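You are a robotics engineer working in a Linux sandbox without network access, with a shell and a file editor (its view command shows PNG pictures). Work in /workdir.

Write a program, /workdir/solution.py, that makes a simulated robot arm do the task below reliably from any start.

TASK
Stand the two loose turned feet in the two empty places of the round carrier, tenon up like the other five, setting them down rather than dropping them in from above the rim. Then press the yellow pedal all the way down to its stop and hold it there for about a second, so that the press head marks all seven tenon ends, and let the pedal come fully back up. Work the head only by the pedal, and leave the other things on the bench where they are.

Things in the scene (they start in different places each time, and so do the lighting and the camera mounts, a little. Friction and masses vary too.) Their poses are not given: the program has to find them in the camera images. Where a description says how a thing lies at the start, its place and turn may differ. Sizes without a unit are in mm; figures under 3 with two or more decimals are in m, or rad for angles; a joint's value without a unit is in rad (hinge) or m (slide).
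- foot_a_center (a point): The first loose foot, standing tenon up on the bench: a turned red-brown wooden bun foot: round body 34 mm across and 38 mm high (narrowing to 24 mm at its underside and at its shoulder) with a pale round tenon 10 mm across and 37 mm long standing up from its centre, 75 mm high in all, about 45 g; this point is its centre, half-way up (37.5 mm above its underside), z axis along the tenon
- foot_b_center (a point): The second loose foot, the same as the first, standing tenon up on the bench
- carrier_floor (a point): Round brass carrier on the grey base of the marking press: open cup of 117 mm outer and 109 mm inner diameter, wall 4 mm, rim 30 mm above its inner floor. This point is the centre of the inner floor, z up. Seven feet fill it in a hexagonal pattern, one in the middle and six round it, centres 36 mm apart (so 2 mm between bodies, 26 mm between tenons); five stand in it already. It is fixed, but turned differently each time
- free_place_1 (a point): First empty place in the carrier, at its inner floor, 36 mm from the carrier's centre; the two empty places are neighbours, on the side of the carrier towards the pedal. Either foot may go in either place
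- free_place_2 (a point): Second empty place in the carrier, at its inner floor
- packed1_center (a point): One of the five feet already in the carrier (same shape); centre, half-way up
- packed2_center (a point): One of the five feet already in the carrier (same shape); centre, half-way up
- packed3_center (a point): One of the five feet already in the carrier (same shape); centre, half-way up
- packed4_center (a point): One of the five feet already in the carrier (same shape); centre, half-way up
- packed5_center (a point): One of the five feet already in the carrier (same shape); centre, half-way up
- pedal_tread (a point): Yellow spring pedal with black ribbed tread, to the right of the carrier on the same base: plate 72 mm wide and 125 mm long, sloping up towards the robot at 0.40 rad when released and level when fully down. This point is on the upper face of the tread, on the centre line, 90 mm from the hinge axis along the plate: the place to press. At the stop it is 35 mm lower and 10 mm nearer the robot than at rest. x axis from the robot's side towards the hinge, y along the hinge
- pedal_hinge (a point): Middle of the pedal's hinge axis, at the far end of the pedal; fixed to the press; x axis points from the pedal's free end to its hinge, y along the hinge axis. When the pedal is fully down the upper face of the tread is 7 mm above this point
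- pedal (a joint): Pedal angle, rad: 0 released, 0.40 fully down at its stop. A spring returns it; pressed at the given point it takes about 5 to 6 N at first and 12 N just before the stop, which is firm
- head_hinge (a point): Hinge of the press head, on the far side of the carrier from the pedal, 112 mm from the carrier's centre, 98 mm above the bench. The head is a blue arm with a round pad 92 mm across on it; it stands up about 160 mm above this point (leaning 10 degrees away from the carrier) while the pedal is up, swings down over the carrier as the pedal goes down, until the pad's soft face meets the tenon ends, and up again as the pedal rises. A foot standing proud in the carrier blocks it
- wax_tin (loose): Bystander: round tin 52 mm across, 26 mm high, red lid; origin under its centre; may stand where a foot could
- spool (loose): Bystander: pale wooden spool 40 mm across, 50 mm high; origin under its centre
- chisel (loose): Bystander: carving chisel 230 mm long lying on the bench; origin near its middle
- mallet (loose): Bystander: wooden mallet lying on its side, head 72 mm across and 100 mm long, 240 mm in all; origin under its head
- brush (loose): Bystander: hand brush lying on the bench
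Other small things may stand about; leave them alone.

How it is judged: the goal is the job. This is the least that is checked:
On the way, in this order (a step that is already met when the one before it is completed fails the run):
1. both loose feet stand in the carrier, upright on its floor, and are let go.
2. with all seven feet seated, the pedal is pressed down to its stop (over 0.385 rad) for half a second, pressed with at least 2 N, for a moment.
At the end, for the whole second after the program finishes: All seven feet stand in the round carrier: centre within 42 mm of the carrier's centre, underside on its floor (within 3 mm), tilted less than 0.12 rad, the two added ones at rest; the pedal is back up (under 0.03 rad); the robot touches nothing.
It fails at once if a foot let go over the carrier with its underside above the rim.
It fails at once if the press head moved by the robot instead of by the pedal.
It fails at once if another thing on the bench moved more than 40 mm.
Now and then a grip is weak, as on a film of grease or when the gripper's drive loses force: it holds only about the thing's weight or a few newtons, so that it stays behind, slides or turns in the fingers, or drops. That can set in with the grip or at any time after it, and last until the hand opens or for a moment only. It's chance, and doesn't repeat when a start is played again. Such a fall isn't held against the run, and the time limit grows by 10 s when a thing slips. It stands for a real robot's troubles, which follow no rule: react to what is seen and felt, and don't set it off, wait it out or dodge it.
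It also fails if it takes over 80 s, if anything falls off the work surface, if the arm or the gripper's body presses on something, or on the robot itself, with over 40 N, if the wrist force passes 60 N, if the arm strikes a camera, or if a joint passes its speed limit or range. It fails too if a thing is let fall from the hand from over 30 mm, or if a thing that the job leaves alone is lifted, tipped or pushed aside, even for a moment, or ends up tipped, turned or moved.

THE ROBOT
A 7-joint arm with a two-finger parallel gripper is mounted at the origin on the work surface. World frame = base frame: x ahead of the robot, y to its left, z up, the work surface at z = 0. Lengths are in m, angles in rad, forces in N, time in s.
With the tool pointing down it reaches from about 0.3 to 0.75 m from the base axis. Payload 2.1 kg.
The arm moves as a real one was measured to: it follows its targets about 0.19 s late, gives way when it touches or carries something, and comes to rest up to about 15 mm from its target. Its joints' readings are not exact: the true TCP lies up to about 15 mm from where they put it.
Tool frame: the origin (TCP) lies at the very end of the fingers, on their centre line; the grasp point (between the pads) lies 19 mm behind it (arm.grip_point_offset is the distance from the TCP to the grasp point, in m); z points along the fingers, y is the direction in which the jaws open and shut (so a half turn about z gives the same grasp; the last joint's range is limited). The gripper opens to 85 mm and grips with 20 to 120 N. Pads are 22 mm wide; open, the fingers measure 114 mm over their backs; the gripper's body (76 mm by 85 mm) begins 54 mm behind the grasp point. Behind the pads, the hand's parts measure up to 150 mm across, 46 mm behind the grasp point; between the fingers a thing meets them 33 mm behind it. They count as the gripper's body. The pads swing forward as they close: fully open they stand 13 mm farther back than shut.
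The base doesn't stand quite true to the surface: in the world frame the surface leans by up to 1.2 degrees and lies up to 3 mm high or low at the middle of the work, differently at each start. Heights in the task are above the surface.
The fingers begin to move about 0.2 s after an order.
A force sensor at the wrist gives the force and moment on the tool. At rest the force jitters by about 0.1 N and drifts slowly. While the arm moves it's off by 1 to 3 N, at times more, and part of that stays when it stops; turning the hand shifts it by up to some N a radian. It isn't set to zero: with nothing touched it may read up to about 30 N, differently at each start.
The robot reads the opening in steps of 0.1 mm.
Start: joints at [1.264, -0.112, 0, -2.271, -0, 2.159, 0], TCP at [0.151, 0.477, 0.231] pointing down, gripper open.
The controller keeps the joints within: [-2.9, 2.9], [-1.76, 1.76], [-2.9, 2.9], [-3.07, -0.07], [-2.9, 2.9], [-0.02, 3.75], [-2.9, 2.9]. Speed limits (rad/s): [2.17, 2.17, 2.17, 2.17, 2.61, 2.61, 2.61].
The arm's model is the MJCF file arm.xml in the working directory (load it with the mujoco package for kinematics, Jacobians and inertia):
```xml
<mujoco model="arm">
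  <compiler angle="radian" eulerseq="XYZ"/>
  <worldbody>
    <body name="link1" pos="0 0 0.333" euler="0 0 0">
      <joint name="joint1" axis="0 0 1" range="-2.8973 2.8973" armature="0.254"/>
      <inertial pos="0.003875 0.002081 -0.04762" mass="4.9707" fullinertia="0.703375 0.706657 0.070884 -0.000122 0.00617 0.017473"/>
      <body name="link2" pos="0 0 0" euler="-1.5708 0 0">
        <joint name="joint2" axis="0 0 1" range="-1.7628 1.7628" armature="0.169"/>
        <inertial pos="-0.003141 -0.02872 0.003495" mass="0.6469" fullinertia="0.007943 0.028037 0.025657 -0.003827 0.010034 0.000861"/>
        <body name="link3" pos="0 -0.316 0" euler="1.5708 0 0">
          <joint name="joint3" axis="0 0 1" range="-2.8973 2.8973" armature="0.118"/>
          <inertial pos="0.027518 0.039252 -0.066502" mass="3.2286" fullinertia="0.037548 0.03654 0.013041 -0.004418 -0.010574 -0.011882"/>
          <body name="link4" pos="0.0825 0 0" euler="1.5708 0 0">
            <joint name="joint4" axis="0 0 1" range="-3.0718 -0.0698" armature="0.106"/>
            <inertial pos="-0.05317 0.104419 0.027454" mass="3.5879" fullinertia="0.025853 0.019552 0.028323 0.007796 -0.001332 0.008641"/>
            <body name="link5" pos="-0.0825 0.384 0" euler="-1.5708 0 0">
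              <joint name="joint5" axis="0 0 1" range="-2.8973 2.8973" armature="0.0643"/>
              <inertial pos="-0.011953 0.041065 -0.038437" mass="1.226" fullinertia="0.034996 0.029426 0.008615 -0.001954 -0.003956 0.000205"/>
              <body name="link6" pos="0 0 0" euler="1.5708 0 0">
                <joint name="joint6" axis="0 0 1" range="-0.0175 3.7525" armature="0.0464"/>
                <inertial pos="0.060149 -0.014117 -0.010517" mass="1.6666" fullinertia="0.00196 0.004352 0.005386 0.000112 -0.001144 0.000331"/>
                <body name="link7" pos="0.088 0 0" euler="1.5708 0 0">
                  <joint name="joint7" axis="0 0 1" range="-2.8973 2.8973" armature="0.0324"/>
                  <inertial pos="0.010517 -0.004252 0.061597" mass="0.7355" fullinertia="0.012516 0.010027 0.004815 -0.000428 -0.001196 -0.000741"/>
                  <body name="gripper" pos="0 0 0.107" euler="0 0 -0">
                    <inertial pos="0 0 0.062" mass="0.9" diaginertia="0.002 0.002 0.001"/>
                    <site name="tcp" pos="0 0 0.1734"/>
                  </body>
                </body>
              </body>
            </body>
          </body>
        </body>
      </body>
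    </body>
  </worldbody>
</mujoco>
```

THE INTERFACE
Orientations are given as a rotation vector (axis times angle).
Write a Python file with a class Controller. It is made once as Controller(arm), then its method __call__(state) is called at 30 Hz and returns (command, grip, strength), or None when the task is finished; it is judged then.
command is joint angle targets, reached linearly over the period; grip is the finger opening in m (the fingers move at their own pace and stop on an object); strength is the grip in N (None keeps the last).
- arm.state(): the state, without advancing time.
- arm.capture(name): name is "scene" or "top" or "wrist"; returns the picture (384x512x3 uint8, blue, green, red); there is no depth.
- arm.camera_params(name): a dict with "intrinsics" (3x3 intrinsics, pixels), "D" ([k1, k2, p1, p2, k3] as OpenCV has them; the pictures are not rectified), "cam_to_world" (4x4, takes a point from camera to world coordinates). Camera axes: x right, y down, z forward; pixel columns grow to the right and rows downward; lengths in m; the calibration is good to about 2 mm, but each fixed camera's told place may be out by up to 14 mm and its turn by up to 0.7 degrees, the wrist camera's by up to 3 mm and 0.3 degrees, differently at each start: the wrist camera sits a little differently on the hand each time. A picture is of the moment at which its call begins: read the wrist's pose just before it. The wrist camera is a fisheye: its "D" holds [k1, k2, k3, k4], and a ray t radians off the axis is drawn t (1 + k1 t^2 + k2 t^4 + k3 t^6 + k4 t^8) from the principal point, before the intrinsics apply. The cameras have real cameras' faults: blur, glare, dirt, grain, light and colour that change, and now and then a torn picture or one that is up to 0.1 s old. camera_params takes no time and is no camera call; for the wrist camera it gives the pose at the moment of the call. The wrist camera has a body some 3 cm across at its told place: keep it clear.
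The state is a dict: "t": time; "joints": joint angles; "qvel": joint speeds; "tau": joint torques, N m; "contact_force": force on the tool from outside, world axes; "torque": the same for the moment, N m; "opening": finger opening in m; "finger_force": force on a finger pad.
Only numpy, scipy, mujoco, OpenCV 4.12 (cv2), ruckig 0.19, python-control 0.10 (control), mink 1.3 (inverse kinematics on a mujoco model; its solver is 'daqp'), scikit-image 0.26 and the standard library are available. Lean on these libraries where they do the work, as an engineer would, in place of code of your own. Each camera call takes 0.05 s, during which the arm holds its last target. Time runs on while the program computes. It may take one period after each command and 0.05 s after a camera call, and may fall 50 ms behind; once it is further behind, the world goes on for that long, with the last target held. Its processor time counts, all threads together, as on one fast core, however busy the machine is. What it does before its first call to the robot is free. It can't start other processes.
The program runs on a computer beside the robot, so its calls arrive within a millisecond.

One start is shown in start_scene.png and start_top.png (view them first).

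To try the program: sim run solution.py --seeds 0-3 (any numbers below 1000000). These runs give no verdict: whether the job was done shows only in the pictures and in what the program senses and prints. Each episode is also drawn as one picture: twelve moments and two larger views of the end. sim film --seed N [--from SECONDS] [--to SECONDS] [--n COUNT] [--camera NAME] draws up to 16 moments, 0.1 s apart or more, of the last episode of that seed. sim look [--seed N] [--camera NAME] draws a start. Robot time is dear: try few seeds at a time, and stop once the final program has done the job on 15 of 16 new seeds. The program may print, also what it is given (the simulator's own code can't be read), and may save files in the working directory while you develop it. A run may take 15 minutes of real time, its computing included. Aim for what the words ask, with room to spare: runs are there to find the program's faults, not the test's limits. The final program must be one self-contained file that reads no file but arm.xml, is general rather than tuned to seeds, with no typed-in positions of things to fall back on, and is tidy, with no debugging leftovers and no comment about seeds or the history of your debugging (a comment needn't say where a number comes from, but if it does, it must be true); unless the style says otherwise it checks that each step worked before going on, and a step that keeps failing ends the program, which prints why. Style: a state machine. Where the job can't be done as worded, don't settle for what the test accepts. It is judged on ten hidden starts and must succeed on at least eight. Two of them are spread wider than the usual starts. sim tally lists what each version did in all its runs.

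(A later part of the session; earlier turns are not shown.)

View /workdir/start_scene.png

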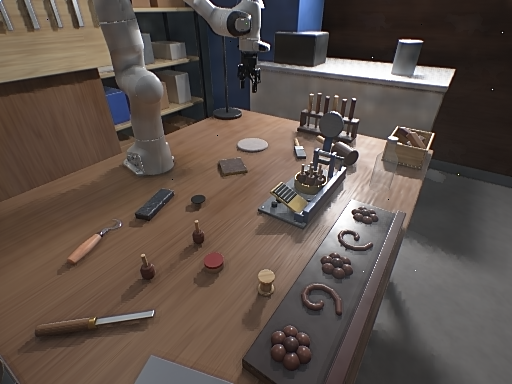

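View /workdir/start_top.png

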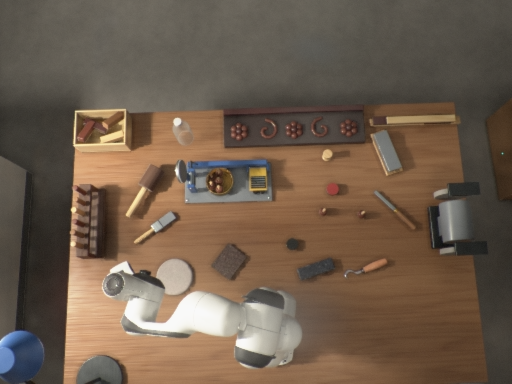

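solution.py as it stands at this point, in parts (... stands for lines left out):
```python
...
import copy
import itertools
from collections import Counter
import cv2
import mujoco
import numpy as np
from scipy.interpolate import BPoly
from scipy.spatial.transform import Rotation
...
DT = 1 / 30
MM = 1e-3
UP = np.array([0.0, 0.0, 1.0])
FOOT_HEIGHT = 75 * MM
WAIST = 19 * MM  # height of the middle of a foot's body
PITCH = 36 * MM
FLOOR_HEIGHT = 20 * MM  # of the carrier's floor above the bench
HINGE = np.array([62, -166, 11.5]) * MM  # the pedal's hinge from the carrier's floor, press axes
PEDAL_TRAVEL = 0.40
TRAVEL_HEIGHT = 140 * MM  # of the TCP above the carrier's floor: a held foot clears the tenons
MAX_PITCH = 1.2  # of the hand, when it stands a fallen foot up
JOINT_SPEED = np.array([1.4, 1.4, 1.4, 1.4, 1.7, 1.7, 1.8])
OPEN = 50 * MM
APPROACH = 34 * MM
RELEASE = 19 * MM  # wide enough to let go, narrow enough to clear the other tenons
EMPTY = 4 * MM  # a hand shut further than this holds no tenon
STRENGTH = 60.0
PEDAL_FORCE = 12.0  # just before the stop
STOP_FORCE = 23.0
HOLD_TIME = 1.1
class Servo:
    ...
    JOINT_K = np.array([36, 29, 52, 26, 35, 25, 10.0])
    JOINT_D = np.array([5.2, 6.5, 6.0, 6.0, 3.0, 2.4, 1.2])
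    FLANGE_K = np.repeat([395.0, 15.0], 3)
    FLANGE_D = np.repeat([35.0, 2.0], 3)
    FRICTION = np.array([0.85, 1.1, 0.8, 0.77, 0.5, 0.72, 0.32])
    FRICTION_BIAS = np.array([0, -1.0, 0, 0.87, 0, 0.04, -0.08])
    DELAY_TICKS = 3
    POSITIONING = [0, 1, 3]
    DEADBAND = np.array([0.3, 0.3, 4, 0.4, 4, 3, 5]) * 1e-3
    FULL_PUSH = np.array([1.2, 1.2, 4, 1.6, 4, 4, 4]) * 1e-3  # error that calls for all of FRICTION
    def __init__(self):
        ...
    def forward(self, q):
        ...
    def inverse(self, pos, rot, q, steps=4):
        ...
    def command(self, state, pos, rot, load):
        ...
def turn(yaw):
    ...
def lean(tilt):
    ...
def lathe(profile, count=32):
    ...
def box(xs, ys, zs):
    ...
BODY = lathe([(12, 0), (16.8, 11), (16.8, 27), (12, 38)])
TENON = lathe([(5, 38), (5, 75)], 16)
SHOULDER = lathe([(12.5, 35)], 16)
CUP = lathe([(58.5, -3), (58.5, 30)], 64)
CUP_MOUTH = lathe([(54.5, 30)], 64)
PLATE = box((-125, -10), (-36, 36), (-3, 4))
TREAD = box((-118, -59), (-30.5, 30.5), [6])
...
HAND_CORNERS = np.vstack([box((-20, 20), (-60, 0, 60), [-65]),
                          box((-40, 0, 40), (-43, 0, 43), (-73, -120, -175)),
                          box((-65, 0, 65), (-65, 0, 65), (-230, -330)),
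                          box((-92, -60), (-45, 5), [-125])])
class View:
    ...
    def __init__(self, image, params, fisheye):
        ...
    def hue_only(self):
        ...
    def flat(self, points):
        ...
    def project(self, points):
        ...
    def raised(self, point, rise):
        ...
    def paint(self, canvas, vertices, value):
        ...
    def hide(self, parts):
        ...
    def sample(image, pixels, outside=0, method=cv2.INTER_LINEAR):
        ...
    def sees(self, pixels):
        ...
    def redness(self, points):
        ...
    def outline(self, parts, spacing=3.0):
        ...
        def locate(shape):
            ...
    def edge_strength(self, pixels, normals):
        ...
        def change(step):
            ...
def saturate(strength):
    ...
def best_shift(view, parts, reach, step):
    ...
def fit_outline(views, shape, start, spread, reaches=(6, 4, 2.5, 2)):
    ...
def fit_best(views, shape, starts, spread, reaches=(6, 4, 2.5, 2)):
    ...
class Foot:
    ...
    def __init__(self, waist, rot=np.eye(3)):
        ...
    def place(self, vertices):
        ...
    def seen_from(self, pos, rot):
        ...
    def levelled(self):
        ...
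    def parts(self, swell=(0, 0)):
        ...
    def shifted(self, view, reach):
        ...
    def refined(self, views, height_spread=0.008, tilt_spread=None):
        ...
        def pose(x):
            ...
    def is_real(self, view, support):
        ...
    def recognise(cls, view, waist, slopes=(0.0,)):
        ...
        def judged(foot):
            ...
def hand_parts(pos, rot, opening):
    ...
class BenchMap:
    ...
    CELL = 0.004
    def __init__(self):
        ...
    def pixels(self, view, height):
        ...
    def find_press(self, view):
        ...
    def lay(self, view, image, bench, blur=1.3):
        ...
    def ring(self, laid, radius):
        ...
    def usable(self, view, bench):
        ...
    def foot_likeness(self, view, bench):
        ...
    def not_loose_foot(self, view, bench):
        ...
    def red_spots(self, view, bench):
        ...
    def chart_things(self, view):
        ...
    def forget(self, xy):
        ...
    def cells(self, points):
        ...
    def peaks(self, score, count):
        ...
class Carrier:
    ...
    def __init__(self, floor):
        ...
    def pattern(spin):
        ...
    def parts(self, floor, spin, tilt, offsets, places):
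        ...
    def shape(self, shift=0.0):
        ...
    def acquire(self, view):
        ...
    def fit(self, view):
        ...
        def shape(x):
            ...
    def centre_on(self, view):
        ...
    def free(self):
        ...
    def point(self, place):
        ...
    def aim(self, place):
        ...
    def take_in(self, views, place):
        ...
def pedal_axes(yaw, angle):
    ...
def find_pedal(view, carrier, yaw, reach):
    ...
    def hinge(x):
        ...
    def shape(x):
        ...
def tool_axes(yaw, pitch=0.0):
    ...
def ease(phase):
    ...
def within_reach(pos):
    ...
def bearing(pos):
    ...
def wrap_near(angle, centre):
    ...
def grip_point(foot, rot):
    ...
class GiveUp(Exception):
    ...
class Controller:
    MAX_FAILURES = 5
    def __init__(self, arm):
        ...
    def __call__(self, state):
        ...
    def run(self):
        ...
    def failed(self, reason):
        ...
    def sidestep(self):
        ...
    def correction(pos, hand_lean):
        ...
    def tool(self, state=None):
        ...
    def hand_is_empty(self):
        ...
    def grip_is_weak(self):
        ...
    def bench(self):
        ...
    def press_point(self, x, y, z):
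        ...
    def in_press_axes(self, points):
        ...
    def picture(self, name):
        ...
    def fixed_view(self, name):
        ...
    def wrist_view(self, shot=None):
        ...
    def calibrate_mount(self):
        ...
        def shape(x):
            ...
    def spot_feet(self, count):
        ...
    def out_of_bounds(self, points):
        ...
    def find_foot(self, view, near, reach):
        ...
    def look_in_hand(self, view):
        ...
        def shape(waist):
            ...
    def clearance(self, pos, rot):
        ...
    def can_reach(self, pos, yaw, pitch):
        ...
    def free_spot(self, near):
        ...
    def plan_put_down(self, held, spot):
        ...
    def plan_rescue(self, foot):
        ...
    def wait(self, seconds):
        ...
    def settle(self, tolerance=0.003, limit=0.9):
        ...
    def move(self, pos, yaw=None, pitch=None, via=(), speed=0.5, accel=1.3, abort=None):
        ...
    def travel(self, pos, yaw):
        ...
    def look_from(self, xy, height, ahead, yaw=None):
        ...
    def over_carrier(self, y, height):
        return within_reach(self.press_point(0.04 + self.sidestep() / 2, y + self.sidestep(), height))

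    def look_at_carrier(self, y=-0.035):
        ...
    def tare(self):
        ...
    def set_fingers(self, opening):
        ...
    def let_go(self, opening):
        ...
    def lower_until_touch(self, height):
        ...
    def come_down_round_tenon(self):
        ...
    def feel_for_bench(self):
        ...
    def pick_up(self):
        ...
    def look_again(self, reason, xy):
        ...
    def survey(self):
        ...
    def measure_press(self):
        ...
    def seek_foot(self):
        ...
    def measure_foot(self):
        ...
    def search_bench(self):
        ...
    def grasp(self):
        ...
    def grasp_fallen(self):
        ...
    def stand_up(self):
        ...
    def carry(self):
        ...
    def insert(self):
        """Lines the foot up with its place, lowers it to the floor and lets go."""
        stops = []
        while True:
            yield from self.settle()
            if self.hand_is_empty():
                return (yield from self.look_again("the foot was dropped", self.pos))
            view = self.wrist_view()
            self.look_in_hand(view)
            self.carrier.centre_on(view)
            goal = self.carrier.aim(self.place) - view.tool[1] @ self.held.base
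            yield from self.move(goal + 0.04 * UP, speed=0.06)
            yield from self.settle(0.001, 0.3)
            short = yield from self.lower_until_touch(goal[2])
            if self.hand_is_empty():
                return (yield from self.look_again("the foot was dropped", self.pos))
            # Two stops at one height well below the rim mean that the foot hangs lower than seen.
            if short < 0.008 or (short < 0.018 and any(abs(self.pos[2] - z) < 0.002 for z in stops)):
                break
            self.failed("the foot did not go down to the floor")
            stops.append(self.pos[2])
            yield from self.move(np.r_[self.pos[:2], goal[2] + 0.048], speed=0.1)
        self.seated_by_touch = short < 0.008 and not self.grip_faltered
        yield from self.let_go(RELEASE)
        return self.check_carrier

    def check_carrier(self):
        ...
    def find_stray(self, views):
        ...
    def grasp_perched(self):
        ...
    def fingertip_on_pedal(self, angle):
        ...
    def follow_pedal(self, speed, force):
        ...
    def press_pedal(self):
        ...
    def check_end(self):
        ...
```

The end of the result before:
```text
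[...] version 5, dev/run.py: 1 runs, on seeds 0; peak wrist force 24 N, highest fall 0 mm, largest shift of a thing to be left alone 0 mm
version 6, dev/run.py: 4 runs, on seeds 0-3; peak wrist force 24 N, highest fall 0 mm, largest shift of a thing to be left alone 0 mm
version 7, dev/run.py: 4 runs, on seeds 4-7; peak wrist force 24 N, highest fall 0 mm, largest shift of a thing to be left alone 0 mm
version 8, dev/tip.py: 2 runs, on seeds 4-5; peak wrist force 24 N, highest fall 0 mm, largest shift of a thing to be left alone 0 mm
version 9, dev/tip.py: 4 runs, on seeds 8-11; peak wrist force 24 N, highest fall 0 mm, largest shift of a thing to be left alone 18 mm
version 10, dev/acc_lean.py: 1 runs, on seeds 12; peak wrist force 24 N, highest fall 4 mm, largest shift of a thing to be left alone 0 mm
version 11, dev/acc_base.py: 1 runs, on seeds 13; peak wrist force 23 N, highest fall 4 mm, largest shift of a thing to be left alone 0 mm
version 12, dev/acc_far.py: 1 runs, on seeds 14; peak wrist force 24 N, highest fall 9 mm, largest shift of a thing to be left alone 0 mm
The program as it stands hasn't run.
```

```bash
cd /workdir && sim --help 2>&1 | head -30; sim tally --help 2>&1 | head; ls -lt pics | head -30; cat dev/tip.py; awk 'length>100{print FILENAME": "FNR": "length}' solution.py; python -m pyflakes solution.py 2>&1 | head
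```

```text
usage: sim [-h] {run,look,film,tally} ...

positional arguments:
  {run,look,film,tally}

options:
  -h, --help            show this help message and exit
usage: sim tally [-h] [program]

positional arguments:
  program

options:
  -h, --help  show this help message and exit
total 63280
-rw-r--r-- 1 agent agent 2031887 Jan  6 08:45 film_37_14.png
-rw-r--r-- 1 agent agent 2027550 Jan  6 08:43 film_36_13.png
-rw-r--r-- 1 agent agent 2034293 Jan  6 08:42 film_35_12.png
-rw-r--r-- 1 agent agent  226657 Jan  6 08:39 plot.png
-rw-r--r-- 1 agent agent 3245090 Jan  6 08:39 o.png
-rw-r--r-- 1 agent agent 2047476 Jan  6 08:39 film_34_11.png
-rw-r--r-- 1 agent agent 2027507 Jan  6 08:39 film_34_10.png
-rw-r--r-- 1 agent agent 2021689 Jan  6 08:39 film_34_9.png
-rw-r--r-- 1 agent agent 2081359 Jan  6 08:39 film_34_8.png
-rw-r--r-- 1 agent agent 1232389 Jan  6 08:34 part_2_5.png
-rw-r--r-- 1 agent agent 1203761 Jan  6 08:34 a.png
-rw-r--r-- 1 agent agent 2051221 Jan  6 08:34 film_30_5.png
-rw-r--r-- 1 agent agent 2018196 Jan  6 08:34 film_30_4.png
-rw-r--r-- 1 agent agent  248650 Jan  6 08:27 a2.png
-rw-r--r-- 1 agent agent 2026141 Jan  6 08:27 film_28_7.png
-rw-r--r-- 1 agent agent 2037223 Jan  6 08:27 film_28_6.png
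-rw-r--r-- 1 agent agent 2034252 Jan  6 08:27 film_28_5.png
-rw-r--r-- 1 agent agent 2054265 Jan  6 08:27 film_28_4.png
-rw-r--r-- 1 agent agent 1240490 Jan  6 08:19 part_1_0.png
-rw-r--r-- 1 agent agent  197730 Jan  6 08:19 b2.png
-rw-r--r-- 1 agent agent 2611438 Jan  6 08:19 b.png
-rw-r--r-- 1 agent agent 2004762 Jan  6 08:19 film_24_3.png
-rw-r--r-- 1 agent agent 2051019 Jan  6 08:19 film_24_2.png
-rw-r--r-- 1 agent agent 2074598 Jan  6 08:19 film_24_1.png
-rw-r--r-- 1 agent agent 1985972 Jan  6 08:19 film_24_0.png
-rw-r--r-- 1 agent agent 1304030 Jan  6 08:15 part_0_0.png
-rw-r--r-- 1 agent agent 1972533 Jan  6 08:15 film_20_0.png
-rw-r--r-- 1 agent agent 2105188 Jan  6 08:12 film_19_0.png
-rw-r--r-- 1 agent agent 1960508 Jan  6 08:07 o2.png
exec(open('dev/run.py').read())
Logged=Controller
class Controller(Logged):
    tipped=False
    def grasp(s):
        if s.tipped: return (yield from super().grasp())
        s.tipped=True
        a=[3.1,1.5,0.,-2.][int(s.foot.base[0]*1e4)%4];print('   TIP towards %.1f rel. bearing'%a);d=turn(a+s.yaw)[:,0];b=s.foot.base
        s.grip=0
        yield from s.move(b-.03*d+.1*UP);yield from s.move(b-.03*d+.062*UP);yield from s.move(b+.022*d+.062*UP,speed=.1)
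        yield from s.move(s.pos+.06*UP)
        return (yield from s.look_again('the foot was dropped',b))
solution.py: 963: 102
solution.py: 1247: 101
```

View /workdir/pics/film_34_8.png

View /workdir/pics/film_34_9.png

View /workdir/pics/film_34_10.png

View /workdir/pics/film_34_11.png

```bash
cd /workdir && sim tally dev/tip.py; grep -l "TIP towards" /tmp/bash_jobs.*/*/stdout | xargs ls -lt | head -3
```

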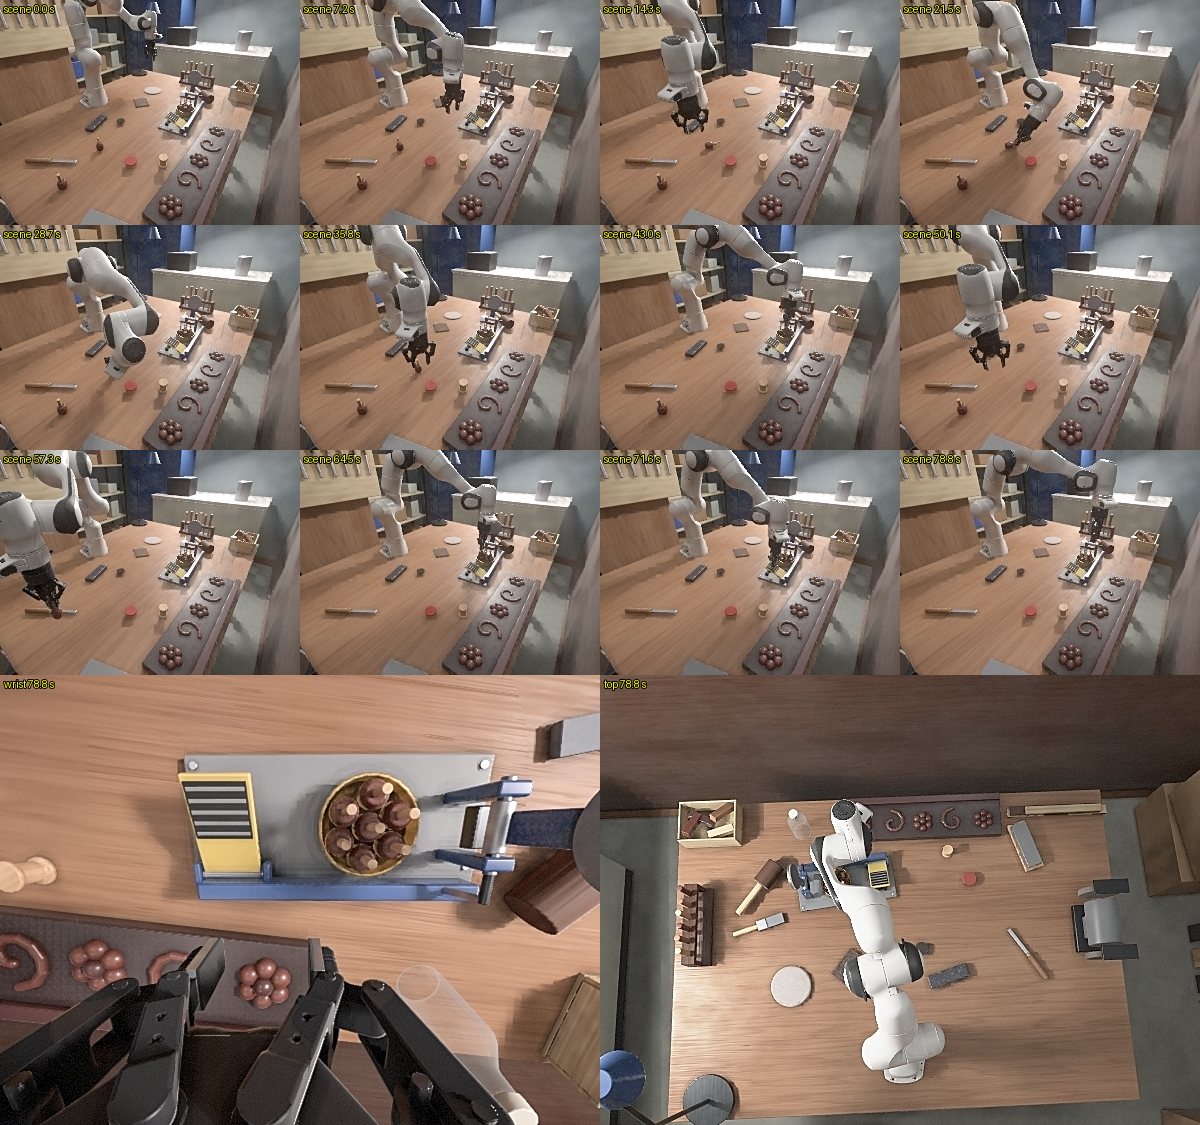

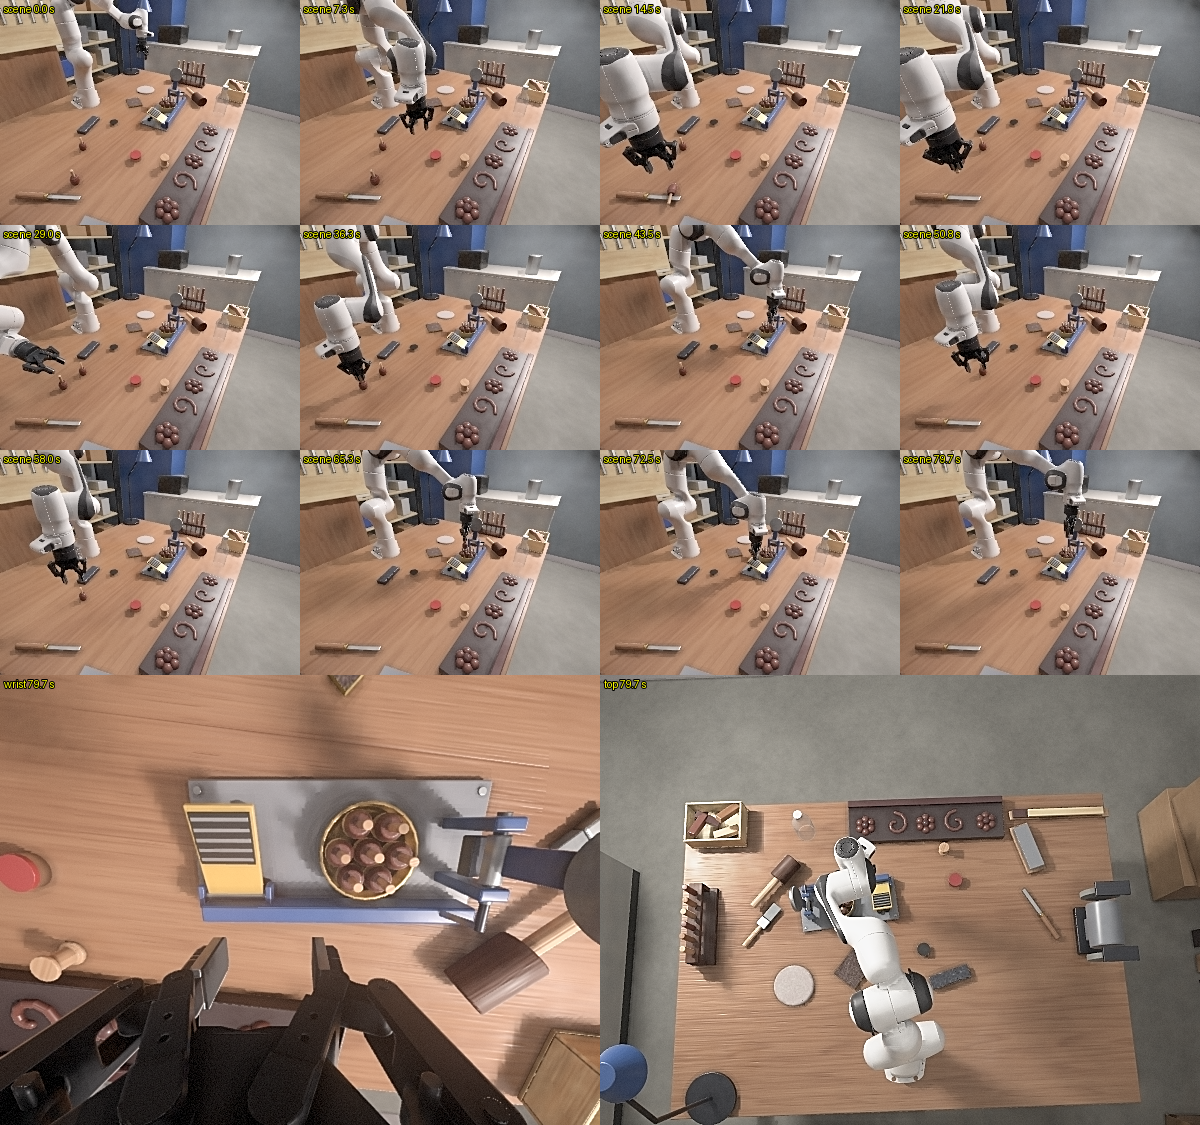

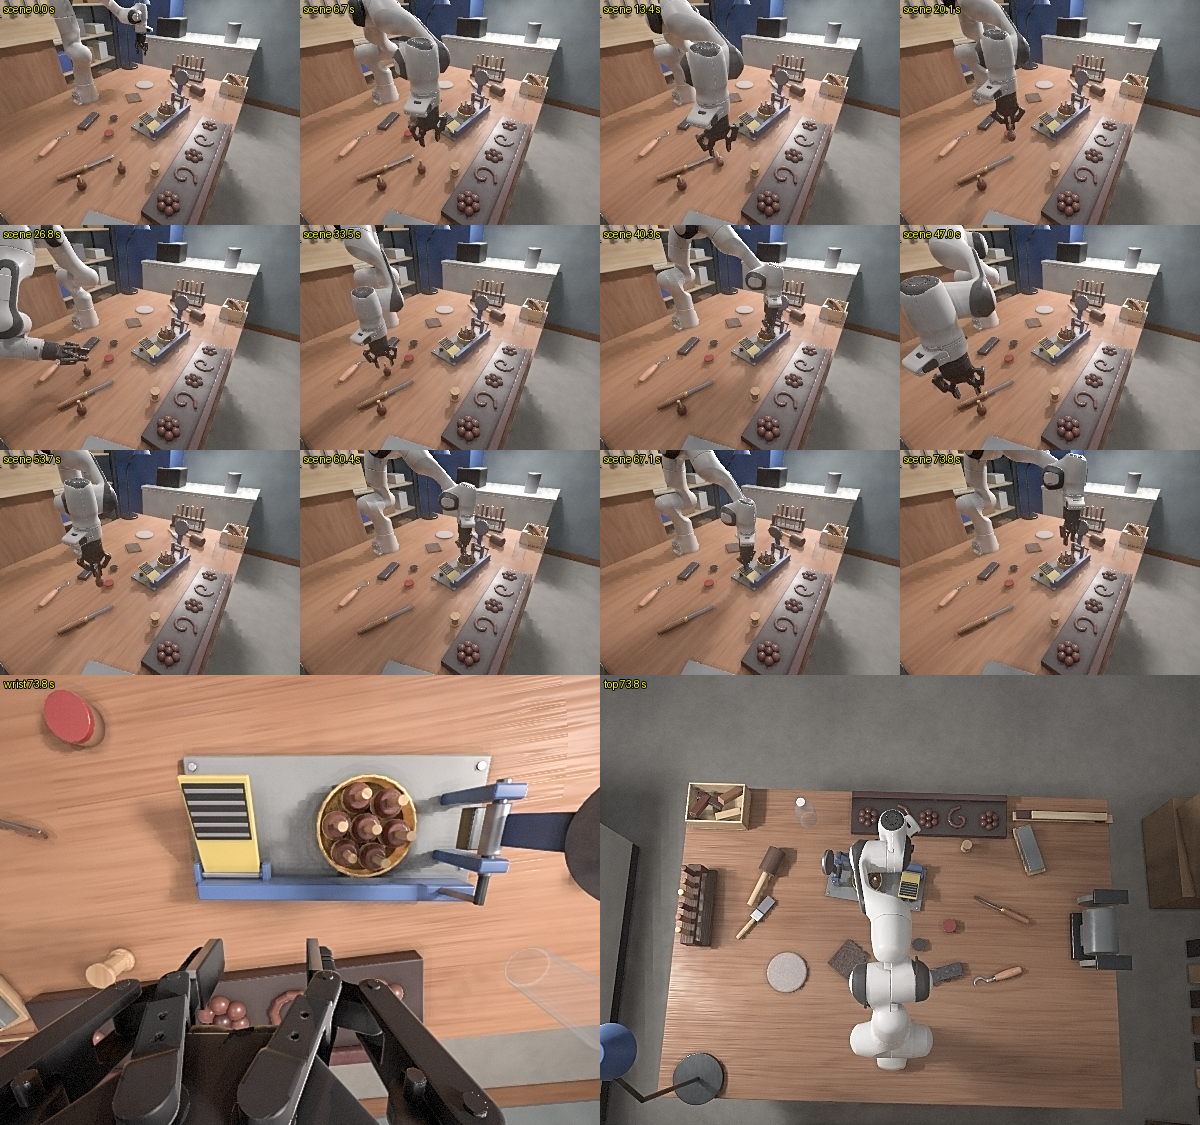

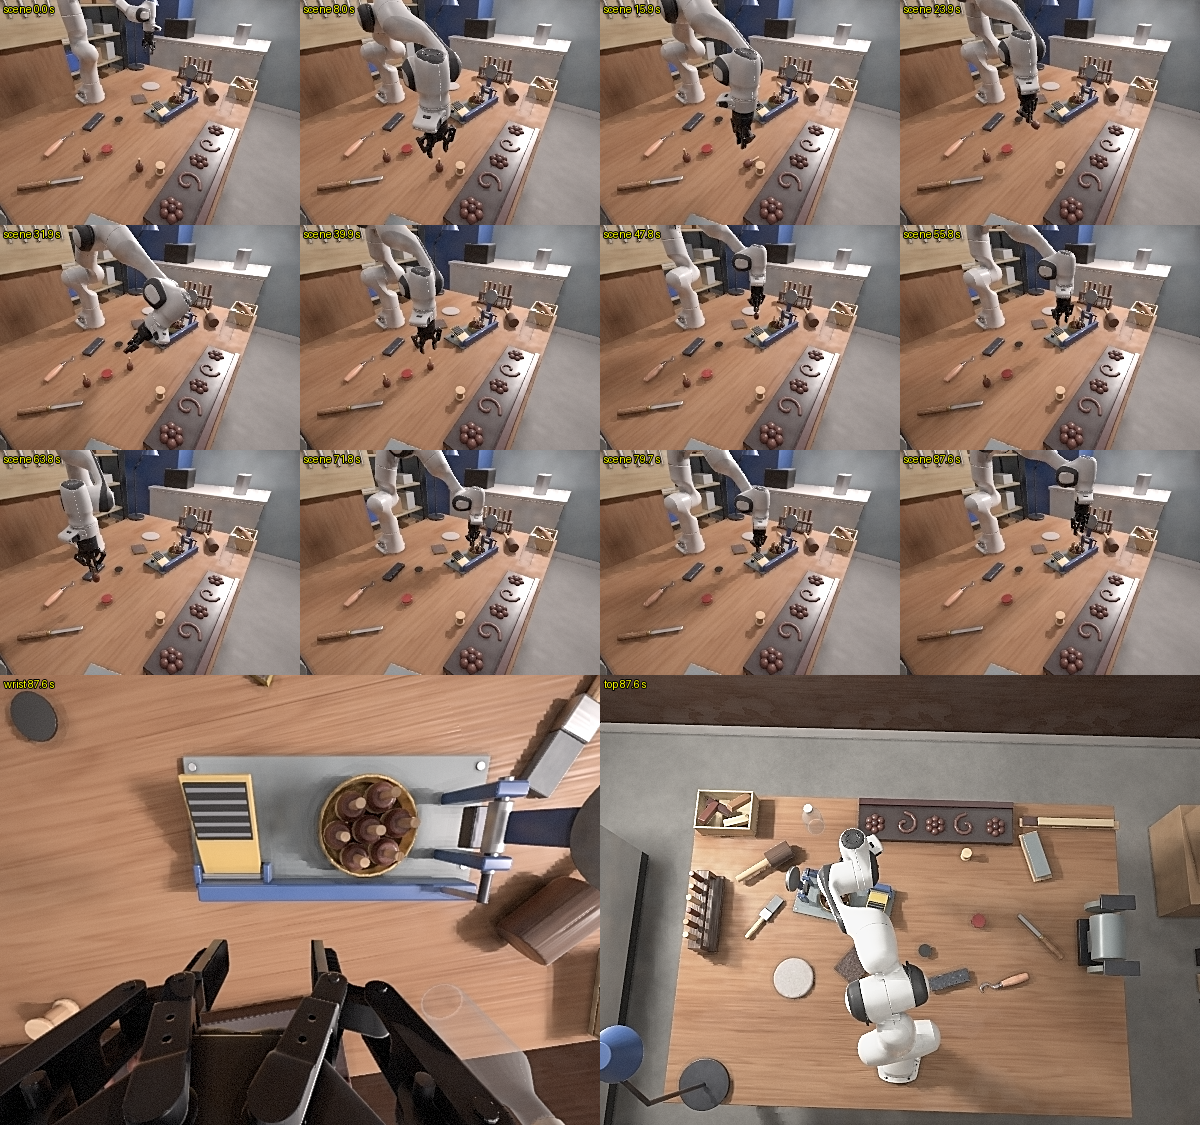

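```text
version 1, dev/probe0.py: 2 runs, on seeds 0-1; peak wrist force 0 N, highest fall 0 mm, largest shift of a thing to be left alone 0 mm
version 2, dev/probe1.py: 2 runs, on seeds 0-1; peak wrist force 1 N, highest fall 0 mm, largest shift of a thing to be left alone 0 mm
version 3, dev/probe0.py: 14 runs, on seeds 2-15; peak wrist force 0 N, highest fall 0 mm, largest shift of a thing to be left alone 0 mm
version 4, dev/run.py: 1 runs, on seeds 0; peak wrist force 40 N, highest fall 0 mm, largest shift of a thing to be left alone 0 mm
version 5, dev/run.py: 1 runs, on seeds 0; peak wrist force 24 N, highest fall 0 mm, largest shift of a thing to be left alone 0 mm
version 6, dev/run.py: 4 runs, on seeds 0-3; peak wrist force 24 N, highest fall 0 mm, largest shift of a thing to be left alone 0 mm
version 7, dev/run.py: 4 runs, on seeds 4-7; peak wrist force 24 N, highest fall 0 mm, largest shift of a thing to be left alone 0 mm
version 8, dev/tip.py: 2 runs, on seeds 4-5; peak wrist force 24 N, highest fall 0 mm, largest shift of a thing to be left alone 0 mm
version 9, dev/tip.py as it stands: 4 runs, on seeds 8-11; peak wrist force 24 N, highest fall 0 mm, largest shift of a thing to be left alone 18 mm
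version 10, dev/acc_lean.py: 1 runs, on seeds 12; peak wrist force 24 N, highest fall 4 mm, largest shift of a thing to be left alone 0 mm
version 11, dev/acc_base.py: 1 runs, on seeds 13; peak wrist force 23 N, highest fall 4 mm, largest shift of a thing to be left alone 0 mm
version 12, dev/acc_far.py: 1 runs, on seeds 14; peak wrist force 24 N, highest fall 9 mm, largest shift of a thing to be left alone 0 mm
total 556
drwxr-xr-x 2 agent agent   4096 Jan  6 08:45 pics
drwxr-xr-x 2 agent agent   4096 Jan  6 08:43 data
```

```bash
cd /workdir && sim film --seed 9 --from 11 --to 22 --n 12 --camera wrist; sim film --seed 9 --from 11 --to 22 --n 12 --camera scene
```

```text
picture: /workdir/pics/part_3_9.png
picture: /workdir/pics/part_4_9.png
```

View /workdir/pics/part_3_9.png

View /workdir/pics/part_4_9.png

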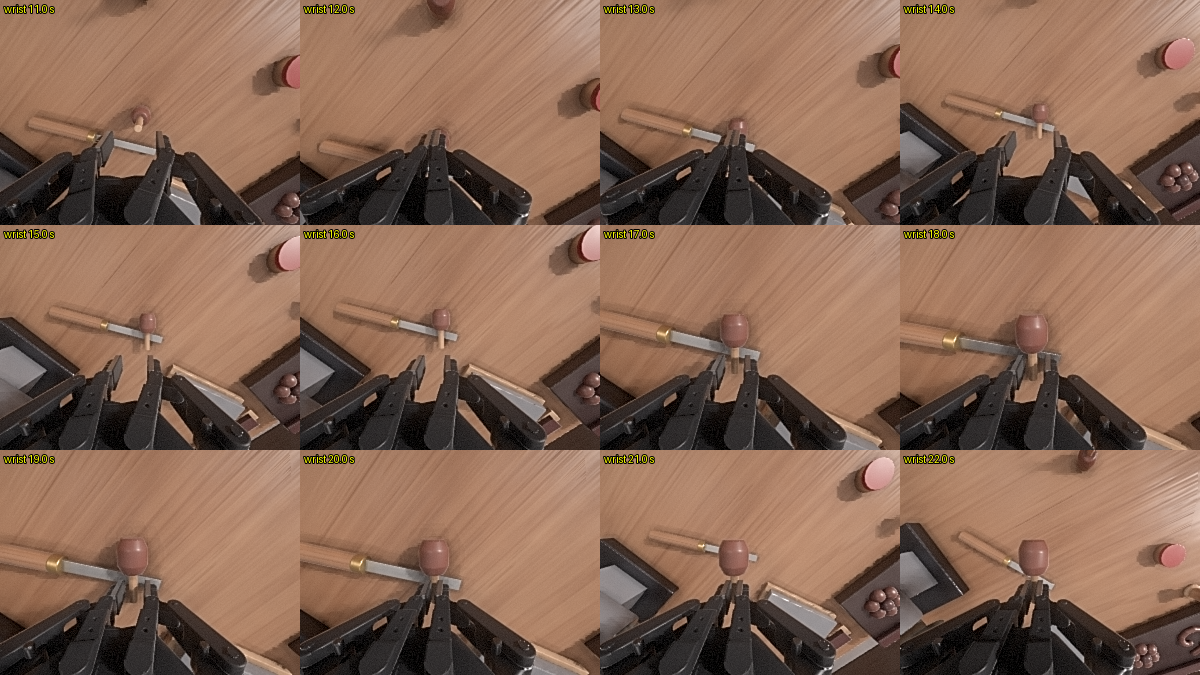

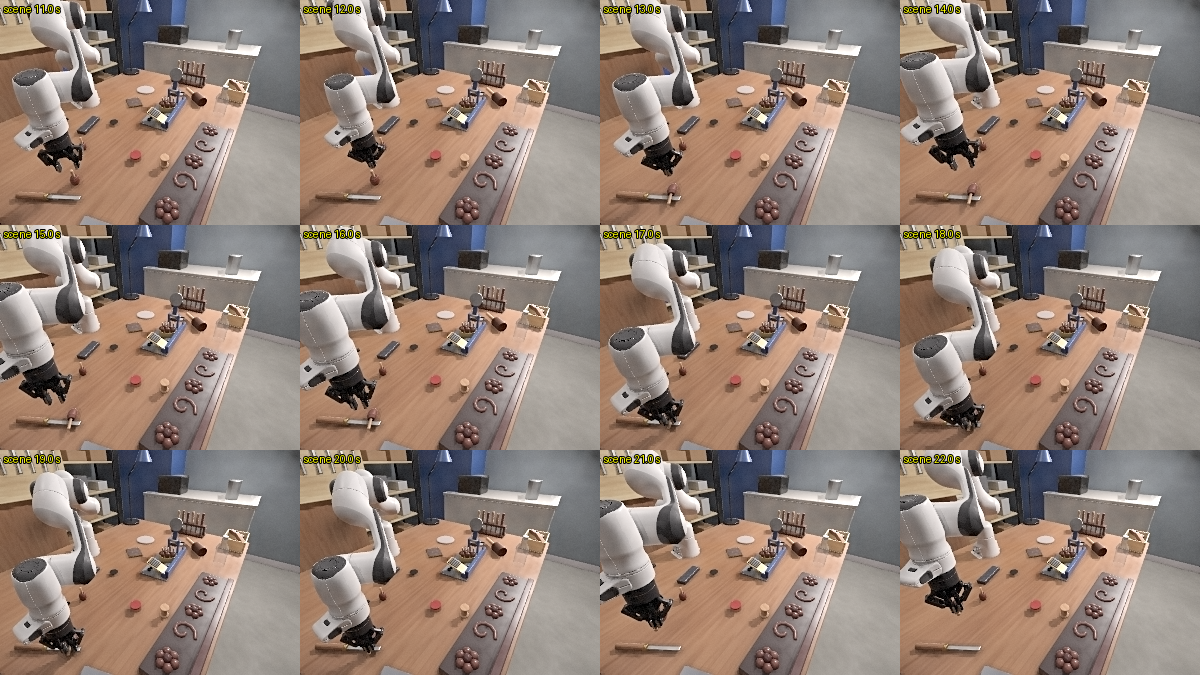

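```bash
cd /workdir && python - <<'E'
s=open('solution.py').read()
a="""        return within_reach(self.press_point(0.04 + self.sidestep() / 2, y + self.sidestep(), height))
"""
b="""        step = self.sidestep()
        return within_reach(self.press_point(0.04 + step / 2, y + step, height))
"""
assert a in s; s=s.replace(a,b)
a="""            if short < 0.008 or (short < 0.018 and any(abs(self.pos[2] - z) < 0.002 for z in stops)):
"""
b="""            repeated = any(abs(self.pos[2] - z) < 0.002 for z in stops)
            if short < 0.008 or (short < 0.018 and repeated):
"""
assert a in s; s=s.replace(a,b)
open('solution.py','w').write(s)
import ast,re,collections
t=ast.parse(s)
names=[n.name for n in ast.walk(t) if isinstance(n,(ast.FunctionDef,ast.ClassDef))]
names+=[x.id for n in ast.walk(t) if isinstance(n,ast.Assign) for x in n.targets if isinstance(x,ast.Name) and x.id.isupper()]
print([n for n in names if len(re.findall(r'\b'+n+r'\b',s))<2])
print([a for a in set(re.findall(r'self\.(\w+)',s)) if len(re.findall(r'\.'+a+r'\b',s))<2 and a not in names])
E
awk 'length>100' solution.py; sim run solution.py --seeds 100-103
```

```text
['__call__']
[]
seed 100: ran (43.66 s, 0.71 s of it while the program computed)
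  peaks (forces smoothed over 0.04 s; joint_speed as a share of its limit): {'wrist_N': 23.57, 'joint_speed': 0.6}
  printed:
      0.0 s  survey
      3.0 s  measure_press
      4.4 s  seek_foot
      7.3 s  measure_foot
      9.1 s  grasp
     11.6 s  carry
     15.7 s  insert
     19.0 s  check_carrier
     20.2 s  seek_foot
     22.5 s  measure_foot
     24.3 s  grasp
     27.1 s  carry
     30.1 s  insert
     33.5 s  check_carrier
     34.8 s  press_pedal
     41.1 s  check_end
    Done: seven feet in the carrier, pedal pressed and back up.
seed 101: ran (42.28 s, 0.76 s of it while the program computed)
  peaks (forces smoothed over 0.04 s; joint_speed as a share of its limit): {'wrist_N': 23.93, 'joint_speed': 0.66}
  printed:
      0.0 s  survey
      3.2 s  measure_press
      4.4 s  seek_foot
      6.1 s  measure_foot
      8.0 s  grasp
     10.6 s  carry
     13.5 s  insert
     16.7 s  check_carrier
     17.9 s  seek_foot
     20.4 s  measure_foot
     22.3 s  grasp
     24.9 s  carry
     28.4 s  insert
     31.8 s  check_carrier
     33.2 s  press_pedal
     39.7 s  check_end
    Done: seven feet in the carrier, pedal pressed and back up.
seed 102: ran (42.53 s, 0.71 s of it while the program computed)
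  peaks (forces smoothed over 0.04 s; joint_speed as a share of its limit): {'wrist_N': 25.16, 'joint_speed': 0.66}
  printed:
      0.0 s  survey
      2.7 s  measure_press
      3.8 s  seek_foot
      6.0 s  measure_foot
      7.8 s  grasp
     10.6 s  carry
     14.1 s  insert
     17.2 s  check_carrier
     18.4 s  seek_foot
     21.0 s  measure_foot
     22.9 s  grasp
     25.6 s  carry
     29.2 s  insert
     32.5 s  check_carrier
     33.8 s  press_pedal
     39.9 s  check_end
    Done: seven feet in the carrier, pedal pressed and back up.
seed 103: ran (40.31 s, 0.79 s of it while the program computed)
  peaks (forces smoothed over 0.04 s; joint_speed as a share of its limit): {'wrist_N': 24.29, 'joint_speed': 0.67}
  printed:
      0.0 s  survey
      3.9 s  measure_press
      5.3 s  seek_foot
      7.1 s  measure_foot
      8.9 s  grasp
     11.6 s  carry
     13.9 s  insert
     16.7 s  check_carrier
     17.9 s  seek_foot
     19.7 s  measure_foot
     21.5 s  grasp
     24.4 s  carry
     26.7 s  insert
     29.9 s  check_carrier
     31.2 s  press_pedal
     37.7 s  check_end
    Done: seven feet in the carrier, pedal pressed and back up.
seed 100 drawn, picture: /workdir/pics/film_41_100.png
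seed 101 drawn, picture: /workdir/pics/film_41_101.png
seed 102 drawn, picture: /workdir/pics/film_41_102.png
seed 103 drawn, picture: /workdir/pics/film_41_103.png
4 run
```

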